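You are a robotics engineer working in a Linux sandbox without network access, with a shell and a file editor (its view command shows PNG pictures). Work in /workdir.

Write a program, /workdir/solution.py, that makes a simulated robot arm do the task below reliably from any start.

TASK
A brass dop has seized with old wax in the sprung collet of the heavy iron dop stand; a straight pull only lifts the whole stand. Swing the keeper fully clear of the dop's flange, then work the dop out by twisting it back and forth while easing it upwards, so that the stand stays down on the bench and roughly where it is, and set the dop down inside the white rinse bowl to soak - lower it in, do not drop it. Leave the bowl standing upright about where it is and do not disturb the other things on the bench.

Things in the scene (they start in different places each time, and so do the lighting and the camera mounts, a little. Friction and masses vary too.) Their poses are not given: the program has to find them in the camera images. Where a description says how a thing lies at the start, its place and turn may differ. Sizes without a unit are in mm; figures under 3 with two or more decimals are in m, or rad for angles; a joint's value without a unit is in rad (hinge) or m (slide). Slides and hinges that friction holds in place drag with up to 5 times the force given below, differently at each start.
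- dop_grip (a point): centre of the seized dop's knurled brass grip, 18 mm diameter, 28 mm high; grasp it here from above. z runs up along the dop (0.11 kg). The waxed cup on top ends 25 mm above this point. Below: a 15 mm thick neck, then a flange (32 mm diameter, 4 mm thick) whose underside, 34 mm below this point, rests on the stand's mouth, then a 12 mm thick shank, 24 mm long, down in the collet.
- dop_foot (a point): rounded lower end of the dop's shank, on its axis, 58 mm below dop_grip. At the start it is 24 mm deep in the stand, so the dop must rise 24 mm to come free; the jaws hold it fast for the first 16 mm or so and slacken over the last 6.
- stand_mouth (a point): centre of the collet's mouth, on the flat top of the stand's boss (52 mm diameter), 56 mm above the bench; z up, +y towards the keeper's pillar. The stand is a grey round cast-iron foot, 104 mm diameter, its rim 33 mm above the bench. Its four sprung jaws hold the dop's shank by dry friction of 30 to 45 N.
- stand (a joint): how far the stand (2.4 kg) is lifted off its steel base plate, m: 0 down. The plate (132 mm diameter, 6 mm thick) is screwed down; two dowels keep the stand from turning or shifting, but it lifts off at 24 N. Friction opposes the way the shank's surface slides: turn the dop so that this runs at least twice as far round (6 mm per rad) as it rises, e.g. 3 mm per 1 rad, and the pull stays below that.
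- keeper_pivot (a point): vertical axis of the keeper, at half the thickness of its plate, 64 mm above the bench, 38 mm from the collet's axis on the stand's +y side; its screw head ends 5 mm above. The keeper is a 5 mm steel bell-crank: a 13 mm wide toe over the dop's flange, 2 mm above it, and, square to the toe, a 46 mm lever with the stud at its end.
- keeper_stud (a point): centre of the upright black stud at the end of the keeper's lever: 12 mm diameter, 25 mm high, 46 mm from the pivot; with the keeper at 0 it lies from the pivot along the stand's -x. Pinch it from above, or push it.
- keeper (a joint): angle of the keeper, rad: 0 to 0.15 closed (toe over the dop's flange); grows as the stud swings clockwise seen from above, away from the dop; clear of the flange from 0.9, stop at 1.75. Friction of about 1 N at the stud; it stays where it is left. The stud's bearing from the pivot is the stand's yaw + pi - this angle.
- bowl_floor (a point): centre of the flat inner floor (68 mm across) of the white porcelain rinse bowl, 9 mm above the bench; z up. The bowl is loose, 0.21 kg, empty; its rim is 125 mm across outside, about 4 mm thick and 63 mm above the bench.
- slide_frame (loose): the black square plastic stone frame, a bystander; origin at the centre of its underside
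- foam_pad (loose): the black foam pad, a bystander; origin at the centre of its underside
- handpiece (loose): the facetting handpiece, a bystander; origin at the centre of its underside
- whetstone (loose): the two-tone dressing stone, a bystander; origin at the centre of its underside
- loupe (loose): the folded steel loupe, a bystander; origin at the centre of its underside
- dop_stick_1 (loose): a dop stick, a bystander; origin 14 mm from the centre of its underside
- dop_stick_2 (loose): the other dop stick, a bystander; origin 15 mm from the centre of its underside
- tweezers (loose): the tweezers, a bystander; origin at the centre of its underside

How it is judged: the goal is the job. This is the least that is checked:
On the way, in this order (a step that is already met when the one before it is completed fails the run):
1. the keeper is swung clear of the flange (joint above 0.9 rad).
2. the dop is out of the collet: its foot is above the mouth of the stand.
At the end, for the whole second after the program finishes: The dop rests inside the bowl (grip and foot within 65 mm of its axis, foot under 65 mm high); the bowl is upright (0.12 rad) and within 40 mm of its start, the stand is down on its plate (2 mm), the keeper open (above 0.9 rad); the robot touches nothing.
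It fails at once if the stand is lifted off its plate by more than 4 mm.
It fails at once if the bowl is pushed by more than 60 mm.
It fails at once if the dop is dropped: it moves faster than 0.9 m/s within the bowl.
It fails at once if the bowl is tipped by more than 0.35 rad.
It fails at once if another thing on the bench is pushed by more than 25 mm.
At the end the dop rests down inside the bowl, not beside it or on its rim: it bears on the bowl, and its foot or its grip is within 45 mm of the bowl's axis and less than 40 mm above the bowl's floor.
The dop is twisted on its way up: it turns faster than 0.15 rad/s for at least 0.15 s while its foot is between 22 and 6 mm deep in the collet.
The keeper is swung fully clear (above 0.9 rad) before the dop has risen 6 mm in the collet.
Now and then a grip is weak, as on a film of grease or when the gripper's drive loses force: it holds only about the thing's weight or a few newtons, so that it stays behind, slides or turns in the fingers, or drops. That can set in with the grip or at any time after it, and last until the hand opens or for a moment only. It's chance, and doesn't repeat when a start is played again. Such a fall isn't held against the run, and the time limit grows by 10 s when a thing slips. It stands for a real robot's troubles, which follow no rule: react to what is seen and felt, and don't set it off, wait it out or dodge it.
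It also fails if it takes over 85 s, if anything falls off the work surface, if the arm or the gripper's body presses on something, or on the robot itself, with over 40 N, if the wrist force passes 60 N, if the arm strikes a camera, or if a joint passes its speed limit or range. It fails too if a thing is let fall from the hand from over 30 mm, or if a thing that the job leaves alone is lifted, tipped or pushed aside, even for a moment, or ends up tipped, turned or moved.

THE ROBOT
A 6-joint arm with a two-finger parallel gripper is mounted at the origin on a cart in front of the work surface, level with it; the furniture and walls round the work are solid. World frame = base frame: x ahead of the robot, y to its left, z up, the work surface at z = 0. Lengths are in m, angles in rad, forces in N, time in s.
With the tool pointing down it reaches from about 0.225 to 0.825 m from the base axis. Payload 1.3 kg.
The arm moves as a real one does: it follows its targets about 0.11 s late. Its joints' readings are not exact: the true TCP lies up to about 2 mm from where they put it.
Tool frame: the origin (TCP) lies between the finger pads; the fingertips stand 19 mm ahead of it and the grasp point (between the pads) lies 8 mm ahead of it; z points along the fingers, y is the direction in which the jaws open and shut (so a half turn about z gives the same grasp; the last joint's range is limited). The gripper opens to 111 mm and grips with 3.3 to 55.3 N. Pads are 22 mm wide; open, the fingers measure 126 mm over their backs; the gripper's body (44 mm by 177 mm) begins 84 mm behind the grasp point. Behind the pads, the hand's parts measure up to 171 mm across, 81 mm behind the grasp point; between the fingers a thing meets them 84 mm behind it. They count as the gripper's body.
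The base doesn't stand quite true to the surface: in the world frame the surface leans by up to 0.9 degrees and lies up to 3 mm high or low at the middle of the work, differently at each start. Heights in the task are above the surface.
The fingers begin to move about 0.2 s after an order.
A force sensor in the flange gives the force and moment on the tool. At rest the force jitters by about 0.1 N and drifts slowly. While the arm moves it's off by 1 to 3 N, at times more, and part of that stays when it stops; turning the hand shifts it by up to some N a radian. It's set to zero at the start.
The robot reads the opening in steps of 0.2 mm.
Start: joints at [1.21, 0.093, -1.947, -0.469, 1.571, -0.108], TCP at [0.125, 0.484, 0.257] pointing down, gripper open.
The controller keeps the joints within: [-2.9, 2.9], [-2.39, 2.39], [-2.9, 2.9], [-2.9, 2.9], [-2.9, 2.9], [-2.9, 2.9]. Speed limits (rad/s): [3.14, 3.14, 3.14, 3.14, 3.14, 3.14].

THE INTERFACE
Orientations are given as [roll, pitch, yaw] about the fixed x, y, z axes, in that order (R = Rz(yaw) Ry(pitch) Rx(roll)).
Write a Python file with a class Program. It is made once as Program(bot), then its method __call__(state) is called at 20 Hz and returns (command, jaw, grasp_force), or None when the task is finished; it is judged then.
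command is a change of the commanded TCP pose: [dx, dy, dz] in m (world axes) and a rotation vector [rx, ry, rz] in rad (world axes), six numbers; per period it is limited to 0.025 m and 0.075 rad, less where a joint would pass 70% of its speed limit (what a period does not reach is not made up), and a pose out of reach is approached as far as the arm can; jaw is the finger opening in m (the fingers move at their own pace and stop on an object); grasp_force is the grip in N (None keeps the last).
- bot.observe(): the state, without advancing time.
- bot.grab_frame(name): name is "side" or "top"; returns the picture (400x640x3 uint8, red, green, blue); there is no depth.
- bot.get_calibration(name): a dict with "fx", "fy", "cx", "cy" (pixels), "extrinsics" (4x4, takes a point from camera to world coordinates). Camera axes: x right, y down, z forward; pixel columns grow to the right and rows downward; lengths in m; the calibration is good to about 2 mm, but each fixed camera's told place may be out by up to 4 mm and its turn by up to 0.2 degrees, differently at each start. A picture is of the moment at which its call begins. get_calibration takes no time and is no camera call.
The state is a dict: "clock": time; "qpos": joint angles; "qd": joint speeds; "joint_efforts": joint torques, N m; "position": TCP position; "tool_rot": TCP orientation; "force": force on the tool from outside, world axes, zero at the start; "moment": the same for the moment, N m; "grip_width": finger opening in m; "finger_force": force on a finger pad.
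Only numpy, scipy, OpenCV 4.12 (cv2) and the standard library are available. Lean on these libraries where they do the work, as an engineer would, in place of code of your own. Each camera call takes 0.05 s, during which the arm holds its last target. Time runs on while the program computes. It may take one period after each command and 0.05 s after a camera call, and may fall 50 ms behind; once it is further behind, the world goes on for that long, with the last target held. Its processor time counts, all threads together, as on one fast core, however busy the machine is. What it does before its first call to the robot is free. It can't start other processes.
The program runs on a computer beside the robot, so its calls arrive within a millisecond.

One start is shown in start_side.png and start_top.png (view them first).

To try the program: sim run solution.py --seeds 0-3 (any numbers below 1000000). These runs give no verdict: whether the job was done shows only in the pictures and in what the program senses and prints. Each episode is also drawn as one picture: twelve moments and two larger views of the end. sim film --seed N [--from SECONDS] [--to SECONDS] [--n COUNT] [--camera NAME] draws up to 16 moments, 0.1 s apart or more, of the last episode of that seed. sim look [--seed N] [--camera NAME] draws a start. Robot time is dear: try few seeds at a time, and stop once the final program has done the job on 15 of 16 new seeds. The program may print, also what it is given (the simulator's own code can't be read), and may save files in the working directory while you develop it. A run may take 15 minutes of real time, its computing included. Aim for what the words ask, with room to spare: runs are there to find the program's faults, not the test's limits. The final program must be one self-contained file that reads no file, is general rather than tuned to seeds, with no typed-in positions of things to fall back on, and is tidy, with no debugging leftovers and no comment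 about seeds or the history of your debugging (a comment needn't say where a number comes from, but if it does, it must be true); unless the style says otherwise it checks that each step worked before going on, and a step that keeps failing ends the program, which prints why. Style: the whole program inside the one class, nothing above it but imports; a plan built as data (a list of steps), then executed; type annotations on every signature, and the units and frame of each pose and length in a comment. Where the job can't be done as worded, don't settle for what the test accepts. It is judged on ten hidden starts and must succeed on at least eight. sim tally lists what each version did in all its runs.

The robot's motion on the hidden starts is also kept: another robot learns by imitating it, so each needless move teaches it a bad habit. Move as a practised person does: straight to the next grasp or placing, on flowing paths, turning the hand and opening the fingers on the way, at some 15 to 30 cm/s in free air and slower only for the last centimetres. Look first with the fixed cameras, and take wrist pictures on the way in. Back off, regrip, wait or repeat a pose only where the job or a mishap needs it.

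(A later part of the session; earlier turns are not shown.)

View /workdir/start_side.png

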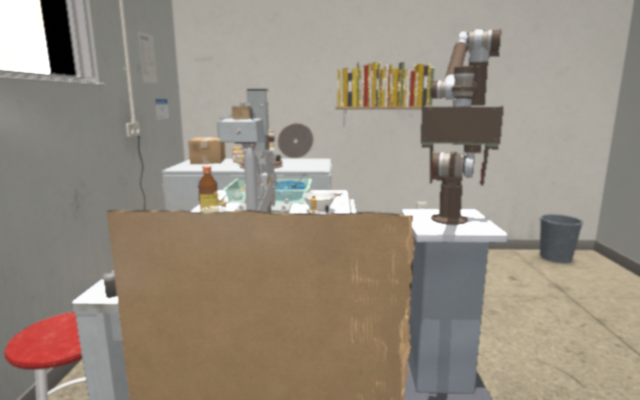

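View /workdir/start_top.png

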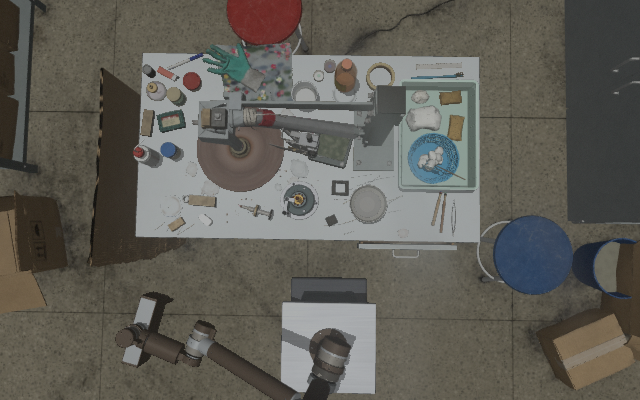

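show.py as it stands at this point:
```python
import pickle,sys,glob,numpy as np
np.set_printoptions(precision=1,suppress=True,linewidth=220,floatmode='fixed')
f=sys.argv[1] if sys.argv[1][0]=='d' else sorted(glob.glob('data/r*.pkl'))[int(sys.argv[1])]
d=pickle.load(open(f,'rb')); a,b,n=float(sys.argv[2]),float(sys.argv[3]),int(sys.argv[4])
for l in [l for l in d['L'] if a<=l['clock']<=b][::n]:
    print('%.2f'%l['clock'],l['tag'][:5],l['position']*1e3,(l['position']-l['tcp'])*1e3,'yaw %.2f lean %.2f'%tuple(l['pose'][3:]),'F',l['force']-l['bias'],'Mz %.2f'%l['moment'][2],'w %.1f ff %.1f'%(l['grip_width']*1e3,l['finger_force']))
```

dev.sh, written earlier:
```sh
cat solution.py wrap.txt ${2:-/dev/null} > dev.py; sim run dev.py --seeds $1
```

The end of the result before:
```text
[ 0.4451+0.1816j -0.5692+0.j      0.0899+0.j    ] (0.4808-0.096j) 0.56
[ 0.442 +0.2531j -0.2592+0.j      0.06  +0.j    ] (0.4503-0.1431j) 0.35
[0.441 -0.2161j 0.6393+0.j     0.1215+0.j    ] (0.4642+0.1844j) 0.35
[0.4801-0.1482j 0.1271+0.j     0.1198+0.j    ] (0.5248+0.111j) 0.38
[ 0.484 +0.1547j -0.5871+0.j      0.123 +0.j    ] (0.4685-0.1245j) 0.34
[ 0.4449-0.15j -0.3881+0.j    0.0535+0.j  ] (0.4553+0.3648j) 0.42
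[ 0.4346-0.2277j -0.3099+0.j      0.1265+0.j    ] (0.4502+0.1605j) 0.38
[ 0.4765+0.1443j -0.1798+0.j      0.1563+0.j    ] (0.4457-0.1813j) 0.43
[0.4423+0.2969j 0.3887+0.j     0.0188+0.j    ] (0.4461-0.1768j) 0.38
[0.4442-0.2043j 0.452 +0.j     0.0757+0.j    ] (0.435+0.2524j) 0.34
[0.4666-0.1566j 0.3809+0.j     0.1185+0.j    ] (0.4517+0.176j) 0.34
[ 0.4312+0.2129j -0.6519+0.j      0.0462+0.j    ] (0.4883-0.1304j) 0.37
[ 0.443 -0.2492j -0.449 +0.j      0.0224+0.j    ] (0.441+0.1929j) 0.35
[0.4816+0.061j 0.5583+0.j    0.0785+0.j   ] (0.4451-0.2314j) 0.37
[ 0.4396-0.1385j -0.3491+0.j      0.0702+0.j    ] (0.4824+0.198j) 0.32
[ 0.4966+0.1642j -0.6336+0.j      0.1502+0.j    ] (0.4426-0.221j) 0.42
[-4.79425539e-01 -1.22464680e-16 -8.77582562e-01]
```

```bash
cd /workdir; sh dev.sh 3; python3 plot.py 1; python3 show.py -1 3 30 2
```

View /workdir/z.png

```text
seed 3: ran (21.04 s, 0.09 s of it while the program computed)
  peaks (forces smoothed over 0.04 s; joint_speed as a share of its limit): {'wrist_N': 32.2, 'joint_speed': 0.53}
  printed:
    The dop lies in the bowl.
    data/r1799219434961.pkl survey@0.0 pinch stud@4.2 swing keeper@5.9 grasp dop@8.3 twist out@15.4 lay in bowl@18.4 withdraw@19.6
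    stand (0.48-0.148j) yaw 0.13 bowl (0.525+0.111j) shift (-0.5+5.1j)
seed 3 drawn, picture: /workdir/pics/film_18_3.png
1 run
3.04 pinch [ 431.1 -112.6  133.0] [ 1.8 -1.8 21.4] yaw 1.58 lean 0.00 F [-0.9 -0.6 -0.4] Mz 0.00 w 46.1 ff 0.0
3.14 pinch [ 431.4 -112.2  120.3] [ 2.1 -1.4 17.1] yaw 1.58 lean 0.00 F [-0.9  0.2 -0.1] Mz -0.00 w 46.1 ff 0.0
3.24 pinch [ 431.8 -111.3  110.3] [ 2.5 -0.5 13.0] yaw 1.58 lean 0.00 F [-0.3 -0.5 -0.4] Mz -0.00 w 46.1 ff 0.0
3.34 pinch [ 432.0 -110.7  103.0] [2.7 0.1 7.9] yaw 1.58 lean 0.00 F [-0.7 -0.4 -0.7] Mz -0.01 w 46.1 ff 0.0
3.44 pinch [ 431.0 -110.8   98.3] [1.7 0.1 3.3] yaw 1.58 lean 0.00 F [-0.9 -0.1 -0.1] Mz 0.01 w 46.1 ff 0.0
3.54 pinch [ 430.5 -110.9   96.8] [ 1.2 -0.0  1.8] yaw 1.58 lean 0.00 F [-0.5  0.4  0.0] Mz 0.01 w 46.1 ff 0.0
3.64 pinch [ 430.1 -110.9   96.3] [ 0.8 -0.1  1.3] yaw 1.58 lean 0.00 F [0.0 0.0 0.0] Mz 0.00 w 46.1 ff 0.0
3.74 pinch [ 429.8 -110.9   95.9] [ 0.5 -0.0  0.9] yaw 1.58 lean 0.00 F [-0.1  0.3  0.1] Mz 0.01 w 36.2 ff 0.0
3.84 pinch [ 429.6 -110.9   95.8] [ 0.3 -0.1  0.8] yaw 1.58 lean 0.00 F [-0.2  0.2 -0.0] Mz 0.02 w 21.0 ff 0.0
3.94 pinch [ 428.7 -111.3   95.5] [-0.5 -0.5  0.5] yaw 1.58 lean 0.00 F [-4.9  2.2  5.4] Mz 0.04 w 11.3 ff 8.0
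4.04 pinch [ 428.7 -111.2   95.6] [-0.5 -0.4  0.6] yaw 1.58 lean 0.00 F [-1.6  0.6  2.1] Mz 0.01 w 10.9 ff 20.0
4.14 pinch [ 428.6 -111.2   95.5] [-0.5 -0.4  0.5] yaw 1.58 lean 0.00 F [-1.5  0.0  1.9] Mz -0.01 w 10.9 ff 20.0
4.24 swing [ 428.6 -111.2   95.5] [-0.4 -0.9  0.5] yaw 1.57 lean 0.00 F [-2.4  0.6  2.9] Mz 0.02 w 10.9 ff 20.0
4.34 swing [ 428.6 -111.3   95.5] [-0.4 -3.4  0.5] yaw 1.51 lean 0.00 F [-3.6  0.2  3.6] Mz 0.04 w 10.9 ff 20.0
4.44 swing [ 428.4 -111.1   95.4] [-0.9 -7.6  0.4] yaw 1.42 lean 0.00 F [-4.3  0.7  5.7] Mz 0.19 w 10.9 ff 20.0
4.54 swing [ 428.1 -109.1   95.3] [ -1.9 -10.5   0.3] yaw 1.31 lean 0.00 F [-8.1  1.3 10.7] Mz 0.22 w 10.9 ff 20.0
4.64 swing [ 427.7 -106.4   95.1] [ -3.1 -12.5   0.1] yaw 1.21 lean 0.00 F [-13.5   1.8  17.7] Mz 0.21 w 10.9 ff 20.0
4.74 swing [ 427.8 -102.1   94.9] [ -4.2 -13.0  -0.1] yaw 1.10 lean 0.00 F [-17.8   2.3  23.8] Mz 0.16 w 10.9 ff 20.1
4.84 swing [428.5 -96.5  94.9] [ -4.9 -12.0  -0.1] yaw 0.99 lean 0.00 F [-19.1   3.7  24.4] Mz 0.12 w 10.9 ff 20.0
4.94 swing [430.0 -90.9  95.0] [ -5.4 -10.9  -0.0] yaw 0.89 lean 0.00 F [-17.7   3.2  23.3] Mz 0.03 w 10.9 ff 20.0
5.04 swing [431.8 -86.0  95.2] [-6.5 -9.9  0.2] yaw 0.78 lean 0.00 F [-9.2  0.8 16.3] Mz -0.00 w 10.9 ff 20.0
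5.14 swing [433.9 -81.8  95.4] [-7.8 -9.1  0.4] yaw 0.67 lean 0.00 F [-6.1 -0.1 11.5] Mz 0.00 w 10.9 ff 20.0
5.24 swing [436.9 -77.3  95.4] [-8.6 -7.6  0.4] yaw 0.57 lean 0.00 F [-7.4 -0.2 13.4] Mz -0.03 w 10.9 ff 20.0
5.34 swing [440.8 -72.8  95.5] [-8.9 -5.7  0.5] yaw 0.46 lean 0.00 F [-7.5 -0.1 12.0] Mz -0.09 w 10.9 ff 20.0
5.44 swing [444.9 -69.2  95.5] [-9.1 -4.1  0.5] yaw 0.36 lean 0.00 F [-8.2  0.5 14.1] Mz -0.12 w 10.9 ff 20.0
5.54 swing [449.4 -66.0  95.6] [-7.9 -2.2  0.6] yaw 0.28 lean 0.00 F [-7.1  0.2 11.7] Mz -0.15 w 10.9 ff 20.0
5.64 swing [453.5 -63.7  95.7] [-5.1 -0.3  0.7] yaw 0.25 lean 0.00 F [-6.9 -0.6 11.9] Mz -0.18 w 10.9 ff 20.0
5.74 swing [456.0 -62.6  95.8] [-2.7  0.7  0.8] yaw 0.25 lean 0.00 F [-6.4  0.0 11.6] Mz -0.15 w 10.9 ff 20.0
5.84 swing [456.7 -62.4  95.8] [-2.0  1.0  0.8] yaw 0.25 lean 0.00 F [-6.4 -0.7 11.3] Mz -0.16 w 10.9 ff 20.0
5.94 grasp [456.8 -62.3  95.8] [-1.9  1.1  0.8] yaw 0.25 lean 0.00 F [-6.2 -0.3 10.9] Mz -0.15 w 10.9 ff 20.0
6.04 grasp [456.8 -62.3  95.8] [-1.9  1.1  0.8] yaw 0.25 lean 0.00 F [-6.4 -0.5 11.1] Mz -0.15 w 10.9 ff 20.0
6.14 grasp [456.9 -62.2  94.7] [-1.8  1.2 -0.7] yaw 0.25 lean 0.00 F [ 1.6 -2.1 -0.3] Mz -0.00 w 14.3 ff 0.0
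6.24 grasp [456.8 -61.4  94.1] [-1.9  1.9 -6.1] yaw 0.25 lean 0.00 F [ 0.2 -1.5  0.5] Mz -0.02 w 28.1 ff 0.0
6.34 grasp [456.2 -61.3  93.7] [ -2.8   2.9 -19.2] yaw 0.25 lean 0.00 F [ 0.6 -1.5 -1.5] Mz -0.01 w 42.2 ff 0.0
6.44 grasp [456.5 -61.6 102.3] [ -3.8   7.8 -26.1] yaw 0.25 lean 0.00 F [ 0.6 -1.4 -1.1] Mz -0.02 w 45.5 ff 0.0
6.54 grasp [458.7 -62.4 116.8] [ -4.5  17.7 -24.2] yaw 0.25 lean 0.00 F [ 0.4  0.2 -0.7] Mz -0.01 w 45.9 ff 0.0
6.64 grasp [461.5 -70.5 130.9] [ -5.4  24.1 -17.2] yaw 0.25 lean 0.00 F [ 0.6 -0.1  0.3] Mz -0.01 w 46.1 ff 0.0
6.74 grasp [465.2 -83.0 140.8] [-6.0 28.3 -9.1] yaw 0.25 lean 0.00 F [ 0.9 -0.7  0.3] Mz -0.02 w 46.1 ff 0.0
6.84 grasp [468.9 -99.2 146.6] [-6.8 28.6 -2.9] yaw 0.25 lean 0.00 F [ 0.0 -0.8 -1.8] Mz -0.02 w 46.1 ff 0.0
6.94 grasp [ 474.6 -117.7  151.4] [-4.0 21.5  6.2] yaw 0.25 lean 0.00 F [ 0.7 -1.3  0.4] Mz -0.01 w 46.1 ff 0.0
7.04 grasp [ 476.8 -134.4  149.0] [-2.7  8.5 13.1] yaw 0.25 lean 0.00 F [ 1.2 -2.5  0.3] Mz -0.01 w 46.1 ff 0.0
7.14 grasp [ 476.3 -147.8  141.1] [-3.3 -4.7 16.7] yaw 0.25 lean 0.00 F [-0.4 -5.1 -1.3] Mz -0.03 w 46.1 ff 0.0
7.24 grasp [ 482.5 -144.7  133.3] [ 2.9 -1.6 18.9] yaw 0.25 lean 0.00 F [ 1.9 -0.9  0.2] Mz -0.02 w 46.1 ff 0.0
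7.34 grasp [ 482.9 -143.0  122.3] [ 3.3  0.1 16.1] yaw 0.25 lean 0.00 F [ 0.5 -1.9 -0.0] Mz -0.01 w 46.1 ff 0.0
7.44 grasp [ 483.0 -143.4  113.2] [ 3.4 -0.3 13.0] yaw 0.25 lean 0.00 F [ 0.4 -1.7 -0.1] Mz -0.03 w 46.1 ff 0.0
7.54 grasp [ 481.2 -144.5  105.2] [ 1.6 -1.4  7.1] yaw 0.25 lean 0.00 F [ 1.0 -1.7 -0.3] Mz -0.00 w 46.1 ff 0.0
7.64 grasp [ 480.9 -142.9  100.6] [1.3 0.2 2.6] yaw 0.25 lean 0.00 F [ 0.4 -1.6 -0.3] Mz -0.01 w 46.1 ff 0.0
7.74 grasp [ 481.2 -141.4   99.4] [1.6 1.7 1.4] yaw 0.25 lean 0.00 F [ 0.8 -1.3 -0.1] Mz -0.02 w 46.1 ff 0.0
7.84 grasp [ 480.8 -141.7   99.1] [1.2 1.4 1.1] yaw 0.25 lean 0.00 F [0.0 0.0 0.0] Mz -0.01 w 46.1 ff 0.0
7.94 grasp [ 480.3 -142.3   98.9] [0.7 0.8 0.9] yaw 0.25 lean 0.00 F [0.0 0.2 0.1] Mz -0.01 w 36.2 ff 0.0
8.04 grasp [ 480.0 -142.6   98.7] [0.4 0.5 0.7] yaw 0.25 lean 0.00 F [0.2 0.3 0.1] Mz -0.01 w 21.0 ff 0.0
8.14 grasp [ 480.0 -142.7   98.7] [0.4 0.4 0.7] yaw 0.25 lean 0.00 F [0.2 0.4 0.4] Mz -0.02 w 17.8 ff 8.0
8.24 grasp [ 480.0 -142.7   98.7] [0.4 0.4 0.7] yaw 0.25 lean 0.00 F [0.4 0.4 0.1] Mz -0.02 w 17.0 ff 50.0
8.34 twist [ 480.0 -142.7   98.7] [0.4 0.4 0.6] yaw 0.23 lean 0.00 F [0.4 0.4 0.3] Mz -0.01 w 17.8 ff 3.7
8.44 twist [ 479.7 -142.8   98.5] [0.1 0.3 0.0] yaw 0.13 lean 0.00 F [0.2 0.7 0.2] Mz 0.01 w 17.8 ff 2.8
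8.54 twist [ 479.6 -142.8   98.5] [ 0.0  0.3 -0.6] yaw -0.01 lean 0.00 F [ 0.4  0.2 -0.2] Mz -0.03 w 17.8 ff 2.8
8.64 twist [ 479.6 -142.9   98.5] [ 0.0  0.2 -1.1] yaw -0.15 lean 0.00 F [-0.1  0.6  0.0] Mz -0.01 w 17.8 ff 2.8
8.74 twist [ 479.6 -143.0   98.5] [-0.0  0.1 -1.7] yaw -0.29 lean 0.00 F [-0.1  0.3 -0.3] Mz -0.01 w 18.0 ff 2.8
8.84 twist [ 479.3 -143.0   98.3] [-0.3  0.1 -2.4] yaw -0.43 lean 0.00 F [-0.7 -0.1 -0.0] Mz -0.02 w 18.0 ff 2.8
8.94 twist [ 478.9 -143.0   98.0] [-0.7  0.1 -3.3] yaw -0.57 lean 0.00 F [ 0.5 -0.9 -0.0] Mz -0.00 w 18.0 ff 2.8
9.04 twist [ 478.6 -142.8   97.7] [-1.0  0.3 -4.1] yaw -0.71 lean 0.00 F [-0.2  0.2 -0.1] Mz -0.03 w 18.0 ff 2.8
9.14 twist [ 478.3 -142.5   97.4] [-1.3  0.6 -4.9] yaw -0.82 lean 0.00 F [-0.1 -1.1 -0.1] Mz -0.02 w 18.0 ff 2.8
9.24 twist [ 478.1 -142.2   97.2] [-1.5  0.9 -5.2] yaw -0.86 lean 0.00 F [-0.7 -0.5  0.2] Mz -0.01 w 18.0 ff 2.8
9.34 twist [ 478.0 -142.0   97.1] [-1.6  1.1 -5.5] yaw -0.82 lean 0.00 F [-0.9 -0.5  0.1] Mz -0.02 w 18.0 ff 2.8
9.44 twist [ 477.7 -141.8   97.4] [-1.9  1.3 -5.7] yaw -0.69 lean 0.00 F [-0.7 -0.2 -0.4] Mz -0.04 w 18.0 ff 2.8
9.54 twist [ 477.7 -141.9   98.4] [-1.9  1.2 -5.2] yaw -0.55 lean 0.00 F [-0.1 -0.7  0.2] Mz -0.03 w 18.0 ff 2.8
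9.64 twist [ 477.4 -142.0   98.9] [-2.2  1.1 -5.3] yaw -0.41 lean 0.00 F [-0.7  0.1 -0.1] Mz -0.01 w 18.0 ff 2.8
9.74 twist [ 477.1 -142.0   99.3] [-2.5  1.1 -5.5] yaw -0.27 lean 0.00 F [ 0.0 -1.1  0.3] Mz -0.02 w 18.0 ff 2.8
9.84 twist [ 476.8 -142.2   99.7] [-2.8  0.9 -5.6] yaw -0.13 lean 0.00 F [-0.3 -1.0 -0.1] Mz -0.02 w 18.0 ff 2.8
9.94 twist [ 476.4 -142.4  100.1] [-3.2  0.7 -5.8] yaw 0.01 lean 0.00 F [-0.1 -0.9  0.3] Mz -0.02 w 18.0 ff 2.8
10.04 twist [ 476.1 -142.7  100.5] [-3.6  0.4 -6.0] yaw 0.15 lean 0.00 F [-0.0  0.5 -0.7] Mz -0.03 w 17.8 ff 2.8
10.14 twist [ 475.6 -143.2  100.8] [-4.0 -0.1 -6.2] yaw 0.29 lean 0.00 F [-0.5  0.2 -0.4] Mz -0.02 w 17.8 ff 2.8
10.24 twist [ 475.1 -143.7  101.2] [-4.5 -0.6 -6.3] yaw 0.43 lean 0.00 F [ 1.0 -0.8 -0.4] Mz -0.02 w 17.8 ff 2.8
10.34 twist [ 474.8 -144.4  101.8] [-4.8 -1.3 -6.3] yaw 0.57 lean 0.00 F [ 0.0 -0.5 -0.7] Mz -0.02 w 17.8 ff 2.8
10.44 twist [ 474.9 -145.0  102.5] [-4.7 -1.9 -6.2] yaw 0.71 lean 0.00 F [-0.6 -0.3 -1.0] Mz -0.00 w 17.8 ff 2.8
10.54 twist [ 474.9 -145.8  103.2] [-4.7 -2.7 -5.9] yaw 0.82 lean 0.00 F [0.8 0.6 0.3] Mz -0.03 w 17.8 ff 2.8
10.64 twist [ 474.8 -146.7  103.9] [-4.9 -3.6 -5.4] yaw 0.86 lean 0.00 F [ 0.3  0.3 -1.0] Mz -0.01 w 17.8 ff 2.8
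10.74 twist [ 474.6 -147.4  104.3] [-5.0 -4.3 -5.2] yaw 0.82 lean 0.00 F [ 1.1  0.8 -0.7] Mz -0.01 w 17.8 ff 2.8
10.84 twist [ 474.8 -147.3  104.8] [-4.8 -4.2 -5.1] yaw 0.70 lean 0.00 F [ 0.3  1.2 -0.8] Mz 0.00 w 17.8 ff 2.8
10.94 twist [ 475.0 -146.7  105.5] [-4.6 -3.6 -5.0] yaw 0.56 lean 0.00 F [-0.1  1.0 -0.5] Mz 0.03 w 17.8 ff 2.8
11.04 twist [ 475.4 -145.5  106.1] [-4.2 -2.4 -5.0] yaw 0.42 lean 0.00 F [-0.5  0.9 -0.1] Mz -0.01 w 17.8 ff 2.8
11.14 twist [ 475.9 -144.6  106.7] [-3.7 -1.5 -4.9] yaw 0.28 lean 0.00 F [ 0.2  0.4 -1.1] Mz -0.01 w 17.8 ff 2.8
11.24 twist [ 476.1 -144.0  107.4] [-3.5 -0.9 -4.8] yaw 0.14 lean 0.00 F [-0.6  0.9 -0.3] Mz -0.01 w 17.8 ff 2.8
11.34 twist [ 476.3 -143.6  107.9] [-3.3 -0.5 -4.8] yaw 0.00 lean 0.00 F [-0.0  0.1 -0.2] Mz -0.01 w 17.8 ff 2.8
11.44 twist [ 476.5 -143.2  108.5] [-3.1 -0.1 -4.8] yaw -0.14 lean 0.00 F [-0.5  0.4 -0.5] Mz -0.02 w 17.8 ff 2.8
11.54 twist [ 476.5 -142.9  109.0] [-3.1  0.2 -4.9] yaw -0.28 lean 0.00 F [-0.4 -0.0 -0.1] Mz -0.01 w 17.8 ff 2.8
11.64 twist [ 476.7 -142.6  109.6] [-2.9  0.5 -4.8] yaw -0.42 lean 0.00 F [ 0.3 -0.9 -0.4] Mz -0.03 w 17.8 ff 2.8
11.74 twist [ 476.7 -142.3  110.2] [-2.9  0.8 -4.8] yaw -0.56 lean 0.00 F [ 0.0  0.3 -1.1] Mz -0.01 w 17.8 ff 2.8
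11.84 twist [ 476.8 -142.0  110.6] [-2.8  1.1 -5.0] yaw -0.70 lean 0.00 F [ 0.1 -0.3 -1.9] Mz 0.02 w 16.6 ff 50.0
11.94 twist [ 476.6 -141.6  110.7] [-3.0  1.5 -5.4] yaw -0.82 lean 0.00 F [ 0.8 -0.4 -2.5] Mz 0.06 w 16.6 ff 50.0
12.04 twist [ 476.6 -141.1  110.8] [-3.0  2.0 -5.4] yaw -0.86 lean 0.00 F [ 0.6 -1.3 -3.7] Mz 0.03 w 16.6 ff 50.0
12.14 twist [ 476.6 -140.9  110.9] [-3.0  2.2 -5.5] yaw -0.82 lean 0.00 F [ 1.1 -1.2 -3.5] Mz 0.05 w 16.6 ff 50.0
12.24 twist [ 476.5 -140.9  110.9] [-3.1  2.2 -5.9] yaw -0.71 lean 0.00 F [ 1.8 -1.7 -6.3] Mz -0.02 w 16.6 ff 50.0
12.34 twist [ 476.2 -140.8  111.1] [-3.4  2.2 -6.3] yaw -0.57 lean 0.00 F [ 1.4 -1.9 -6.9] Mz -0.07 w 16.6 ff 50.0
12.44 twist [ 475.9 -140.9  111.4] [-3.7  2.2 -6.6] yaw -0.43 lean 0.00 F [ 1.9 -1.8 -7.5] Mz -0.07 w 16.6 ff 50.0
12.54 twist [ 475.7 -141.2  111.8] [-3.9  1.8 -6.7] yaw -0.29 lean 0.00 F [ 2.1 -1.7 -7.3] Mz -0.06 w 16.6 ff 50.0
12.64 twist [ 475.4 -141.8  112.2] [-4.2  1.3 -6.9] yaw -0.15 lean 0.00 F [ 2.4 -2.0 -7.3] Mz -0.06 w 16.6 ff 50.0
12.74 twist [ 475.2 -142.2  112.7] [-4.4  0.9 -6.9] yaw -0.01 lean 0.00 F [ 2.5 -0.8 -8.1] Mz -0.07 w 16.6 ff 50.0
12.84 twist [ 475.1 -142.7  113.2] [-4.6  0.4 -7.0] yaw 0.13 lean 0.00 F [ 2.3 -1.2 -8.1] Mz -0.06 w 16.6 ff 50.0
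12.94 twist [ 475.0 -143.1  113.7] [-4.8 -0.0 -7.0] yaw 0.27 lean 0.00 F [ 3.9 -0.4 -8.2] Mz -0.07 w 16.6 ff 50.0
13.04 twist [ 474.9 -143.6  114.3] [-4.9 -0.5 -7.0] yaw 0.41 lean 0.00 F [ 3.5 -1.1 -8.4] Mz -0.06 w 16.6 ff 50.0
13.14 twist [ 475.0 -144.1  114.9] [-4.9 -1.0 -6.9] yaw 0.55 lean 0.00 F [ 3.6 -0.5 -8.9] Mz -0.06 w 16.6 ff 50.0
13.24 twist [ 475.2 -144.5  115.6] [-4.9 -1.4 -6.8] yaw 0.69 lean 0.00 F [ 3.1 -1.1 -9.2] Mz -0.05 w 16.6 ff 50.0
13.34 twist [ 475.4 -144.9  116.3] [-4.7 -1.8 -6.6] yaw 0.81 lean 0.00 F [ 3.8 -1.0 -8.1] Mz -0.06 w 16.6 ff 50.0
13.44 twist [ 475.7 -145.3  117.1] [-4.6 -2.2 -6.0] yaw 0.86 lean 0.00 F [ 4.5 -0.5 -9.4] Mz -0.04 w 16.6 ff 50.0
13.54 twist [ 476.0 -145.3  117.6] [-4.4 -2.2 -5.7] yaw 0.83 lean 0.00 F [ 3.8 -0.5 -9.9] Mz -0.03 w 16.6 ff 50.0
13.64 twist [ 476.0 -145.3  117.8] [-4.5 -2.2 -5.9] yaw 0.71 lean 0.00 F [  4.8  -0.6 -10.6] Mz 0.01 w 16.6 ff 50.0
13.74 twist [ 476.0 -145.3  118.4] [-4.6 -2.2 -5.8] yaw 0.57 lean 0.00 F [ 3.1 -0.9 -9.1] Mz -0.01 w 16.6 ff 50.0
13.84 twist [ 475.9 -145.2  119.0] [-4.7 -2.1 -5.7] yaw 0.43 lean 0.00 F [ 2.2 -0.5 -8.6] Mz 0.01 w 16.6 ff 50.0
13.94 twist [ 475.9 -144.9  119.6] [-4.8 -1.8 -5.7] yaw 0.29 lean 0.00 F [ 1.5  0.1 -7.9] Mz 0.03 w 16.6 ff 50.0
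14.04 twist [ 475.9 -144.6  120.2] [-4.8 -1.5 -5.7] yaw 0.15 lean 0.00 F [ 0.5  0.8 -7.1] Mz 0.02 w 16.6 ff 50.0
14.14 twist [ 475.9 -144.2  120.7] [-4.8 -1.1 -5.8] yaw 0.01 lean 0.00 F [-0.2 -0.2 -6.7] Mz 0.03 w 16.6 ff 50.0
14.24 twist [ 475.9 -143.8  121.2] [-4.8 -0.7 -5.8] yaw -0.13 lean 0.00 F [ 0.3 -0.5 -7.6] Mz 0.02 w 16.6 ff 50.0
14.34 twist [ 475.9 -143.4  121.7] [-4.7 -0.3 -5.9] yaw -0.27 lean 0.00 F [ 1.0 -0.6 -7.4] Mz 0.01 w 16.6 ff 50.0
14.44 twist [ 476.0 -143.0  122.2] [-4.6  0.1 -6.0] yaw -0.41 lean 0.00 F [ 0.3 -0.2 -7.2] Mz 0.02 w 16.6 ff 50.0
14.54 twist [ 476.1 -142.5  122.7] [-4.5  0.6 -6.0] yaw -0.55 lean 0.00 F [-0.0 -0.5 -6.8] Mz 0.00 w 16.6 ff 50.0
14.64 twist [ 476.2 -142.0  123.2] [-4.4  1.1 -6.1] yaw -0.69 lean 0.00 F [-0.2 -1.3 -6.9] Mz 0.01 w 16.6 ff 50.0
14.74 twist [ 476.4 -141.4  123.8] [-4.2  1.7 -6.0] yaw -0.81 lean 0.00 F [-0.8 -0.0 -6.5] Mz -0.01 w 16.6 ff 50.0
14.84 twist [ 476.6 -141.0  124.3] [-4.0  2.1 -5.6] yaw -0.86 lean 0.00 F [-0.7 -1.8 -7.0] Mz 0.01 w 16.6 ff 50.0
14.94 twist [ 476.7 -140.8  124.7] [-3.9  2.3 -5.4] yaw -0.83 lean 0.00 F [-0.5 -0.9 -6.9] Mz -0.02 w 16.6 ff 50.0
15.04 twist [ 476.8 -140.9  124.9] [-3.9  2.2 -5.6] yaw -0.72 lean 0.00 F [-0.6 -1.3 -8.3] Mz -0.03 w 16.6 ff 50.0
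15.14 twist [ 476.7 -141.0  125.3] [-3.9  2.1 -5.8] yaw -0.58 lean 0.00 F [-0.2 -0.3 -7.5] Mz -0.04 w 16.6 ff 50.0
15.24 twist [ 476.7 -141.4  126.0] [-3.9  1.7 -5.6] yaw -0.44 lean 0.00 F [-1.3 -1.1 -7.7] Mz -0.04 w 16.6 ff 50.0
15.34 twist [ 476.7 -141.8  126.8] [-3.9  1.3 -5.4] yaw -0.30 lean 0.00 F [-0.3 -0.4 -7.5] Mz -0.02 w 16.6 ff 50.0
15.44 lay i [ 480.3 -143.7  132.3] [-0.3 -0.6 -0.3] yaw -0.23 lean 0.00 F [-0.0 -1.5  1.2] Mz -0.02 w 16.6 ff 50.0
15.54 lay i [ 480.5 -143.2  132.9] [-0.1 -0.1 -3.0] yaw -0.23 lean 0.00 F [-0.1 -0.4 -1.7] Mz -0.03 w 16.6 ff 50.0
15.64 lay i [ 480.3 -142.6  134.4] [ -0.4   0.4 -10.2] yaw -0.23 lean 0.00 F [ 0.5 -0.0 -1.2] Mz -0.02 w 16.6 ff 50.0
15.74 lay i [ 479.9 -142.9  140.4] [ -1.2  -2.4 -15.3] yaw -0.23 lean 0.00 F [ 0.4 -0.3 -2.0] Mz 0.00 w 16.6 ff 50.0
15.84 lay i [ 480.6 -142.8  151.3] [ -2.2 -12.4 -13.7] yaw -0.23 lean 0.00 F [-0.2 -0.5 -1.7] Mz -0.02 w 16.6 ff 50.0
15.94 lay i [ 480.6 -140.9  161.7] [ -5.0 -28.3  -9.7] yaw -0.24 lean -0.01 F [ 0.1 -1.3 -1.3] Mz -0.01 w 16.6 ff 50.0
16.04 lay i [ 483.6 -126.2  169.7] [ -5.2 -36.5  -3.7] yaw -0.28 lean -0.05 F [-1.3 -1.4 -1.7] Mz -0.01 w 16.6 ff 50.0
16.14 lay i [ 490.5 -105.0  177.2] [ -1.6 -42.1   5.8] yaw -0.35 lean -0.13 F [-0.3 -1.0 -0.0] Mz -0.01 w 16.6 ff 50.0
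16.24 lay i [493.8 -82.9 177.3] [ -1.7 -47.7   9.0] yaw -0.44 lean -0.21 F [ 0.5 -2.3  0.1] Mz -0.04 w 16.6 ff 50.0
16.34 lay i [498.3 -52.4 177.8] [ -0.5 -45.1  12.7] yaw -0.52 lean -0.30 F [ 0.1 -1.9 -0.4] Mz -0.03 w 16.6 ff 50.0
16.44 lay i [501.8 -23.9 175.1] [ -0.6 -44.6  13.2] yaw -0.61 lean -0.38 F [-1.3 -0.5 -0.8] Mz -0.01 w 16.6 ff 50.0
16.54 lay i [505.4   4.4 171.9] [ -0.5 -44.3  13.3] yaw -0.69 lean -0.47 F [-0.7 -1.3 -0.1] Mz -0.03 w 16.6 ff 50.0
16.64 lay i [509.1  32.8 168.2] [ -0.6 -43.9  13.1] yaw -0.77 lean -0.55 F [-1.7 -1.0  0.4] Mz -0.04 w 16.6 ff 50.0
16.74 lay i [509.6  61.0 161.7] [ -3.6 -42.3  10.5] yaw -0.85 lean -0.63 F [-1.0 -1.7 -1.4] Mz -0.04 w 16.6 ff 50.0
16.84 lay i [513.3  89.0 158.4] [ -2.4 -31.8  15.0] yaw -0.91 lean -0.68 F [ 0.4  0.8 -0.6] Mz -0.01 w 16.6 ff 50.0
16.94 lay i [515.4 117.6 152.3] [-1.3 -8.3 21.6] yaw -0.92 lean -0.70 F [-2.3  4.7  0.5] Mz 0.09 w 16.6 ff 50.0
17.04 lay i [517.4 126.5 142.5] [ 0.4  0.6 26.6] yaw -0.92 lean -0.70 F [-0.6 -0.4  1.2] Mz -0.01 w 16.6 ff 50.0
17.14 lay i [517.5 129.8 127.4] [ 0.3  4.2 26.4] yaw -0.92 lean -0.70 F [-1.3  0.3 -1.8] Mz -0.03 w 16.6 ff 50.0
17.24 lay i [519.6 129.6 114.1] [ 2.2  4.3 27.8] yaw -0.92 lean -0.70 F [-1.2 -1.1 -0.9] Mz -0.02 w 16.6 ff 50.0
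17.34 lay i [520.7 130.1  99.6] [ 3.1  5.0 24.2] yaw -0.92 lean -0.70 F [-1.4 -0.5 -0.4] Mz -0.01 w 16.6 ff 50.0
17.44 lay i [521.0 130.7  87.0] [ 3.4  5.7 15.6] yaw -0.92 lean -0.70 F [-1.6  0.1 -0.3] Mz -0.01 w 16.6 ff 50.0
17.54 lay i [521.0 129.9  79.3] [3.3 4.9 8.2] yaw -0.92 lean -0.70 F [0.0 0.0 0.0] Mz -0.03 w 16.6 ff 50.0
17.64 lay i [520.0 128.7  75.6] [2.6 3.4 5.2] yaw -0.92 lean -0.70 F [-0.8  0.8  1.2] Mz -0.07 w 17.8 ff 4.0
17.74 lay i [519.3 128.0  74.2] [2.4 2.0 5.6] yaw -0.92 lean -0.69 F [0.7 0.4 1.1] Mz 0.01 w 17.8 ff 4.0
17.84 lay i [518.5 128.3  72.8] [2.4 1.4 6.8] yaw -0.92 lean -0.68 F [-0.4  1.5  2.8] Mz -0.01 w 17.8 ff 4.0
17.94 lay i [517.5 128.4  69.7] [2.1 0.5 6.1] yaw -0.92 lean -0.67 F [0.1 0.7 2.0] Mz -0.01 w 17.8 ff 4.0
18.04 lay i [516.5 128.7  66.5] [ 1.8 -0.2  5.5] yaw -0.92 lean -0.65 F [0.0 0.0 2.0] Mz -0.01 w 17.8 ff 4.0
18.14 lay i [515.4 129.1  63.1] [ 1.3 -0.7  4.3] yaw -0.92 lean -0.63 F [ 0.6 -0.4  1.6] Mz -0.02 w 17.8 ff 4.0
18.24 lay i [514.3 129.8  59.6] [ 0.9 -0.9  2.7] yaw -0.92 lean -0.60 F [1.2 0.8 1.8] Mz 0.00 w 17.8 ff 4.0
18.34 lay i [513.0 129.5  55.4] [ 0.2 -1.9  0.4] yaw -0.92 lean -0.56 F [0.8 1.6 5.3] Mz 0.14 w 17.8 ff 5.7
18.44 withd [512.9 129.0  55.2] [ 0.1 -2.5  0.2] yaw -0.92 lean -0.56 F [1.4 1.9 6.9] Mz 0.19 w 17.6 ff 7.3
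18.54 withd [512.6 127.3  55.2] [-0.2 -4.1  0.2] yaw -0.92 lean -0.56 F [1.0 1.1 7.1] Mz 0.09 w 17.8 ff 7.1
18.64 withd [511.9 127.8  53.6] [-0.9 -3.7 -1.7] yaw -0.92 lean -0.56 F [1.7 0.3 4.8] Mz 0.07 w 21.2 ff 1.4
18.74 withd [510.6 128.5  50.9] [-1.7 -3.5 -8.1] yaw -0.92 lean -0.56 F [ 1.1 -0.1  1.5] Mz 0.02 w 31.7 ff 0.6
18.84 withd [511.3 126.8  53.8] [  0.0  -6.6 -15.4] yaw -0.92 lean -0.56 F [1.0 0.4 1.7] Mz 0.10 w 33.7 ff 1.0
18.94 withd [510.9 126.3  61.1] [  1.0  -8.8 -21.9] yaw -0.92 lean -0.56 F [ 1.1 -0.3  0.6] Mz -0.04 w 33.9 ff 0.0
19.04 withd [509.8 130.2  74.3] [  1.3  -6.9 -22.7] yaw -0.92 lean -0.56 F [0.7 0.5 0.4] Mz -0.01 w 33.9 ff 0.0
19.14 withd [508.0 132.3  88.0] [  2.6  -8.9 -23.9] yaw -0.92 lean -0.56 F [ 0.9 -0.3 -0.4] Mz -0.03 w 33.9 ff 0.0
19.24 withd [505.9 134.3 102.4] [  7.7 -16.4 -26.6] yaw -0.92 lean -0.56 F [ 1.1 -1.0  1.1] Mz -0.01 w 33.9 ff 0.0
19.34 withd [500.5 141.3 118.2] [ 12.6 -23.0 -29.1] yaw -0.92 lean -0.56 F [ 0.6 -0.9  0.6] Mz -0.03 w 33.9 ff 0.0
19.44 withd [491.9 153.3 136.1] [ 12.1 -21.9 -25.2] yaw -0.92 lean -0.56 F [-0.1 -0.7  1.1] Mz -0.02 w 33.9 ff 0.0
19.54 withd [483.0 166.9 152.9] [  6.2 -12.2 -13.5] yaw -0.92 lean -0.56 F [ 2.0 -0.3  1.3] Mz -0.02 w 33.9 ff 0.0
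```

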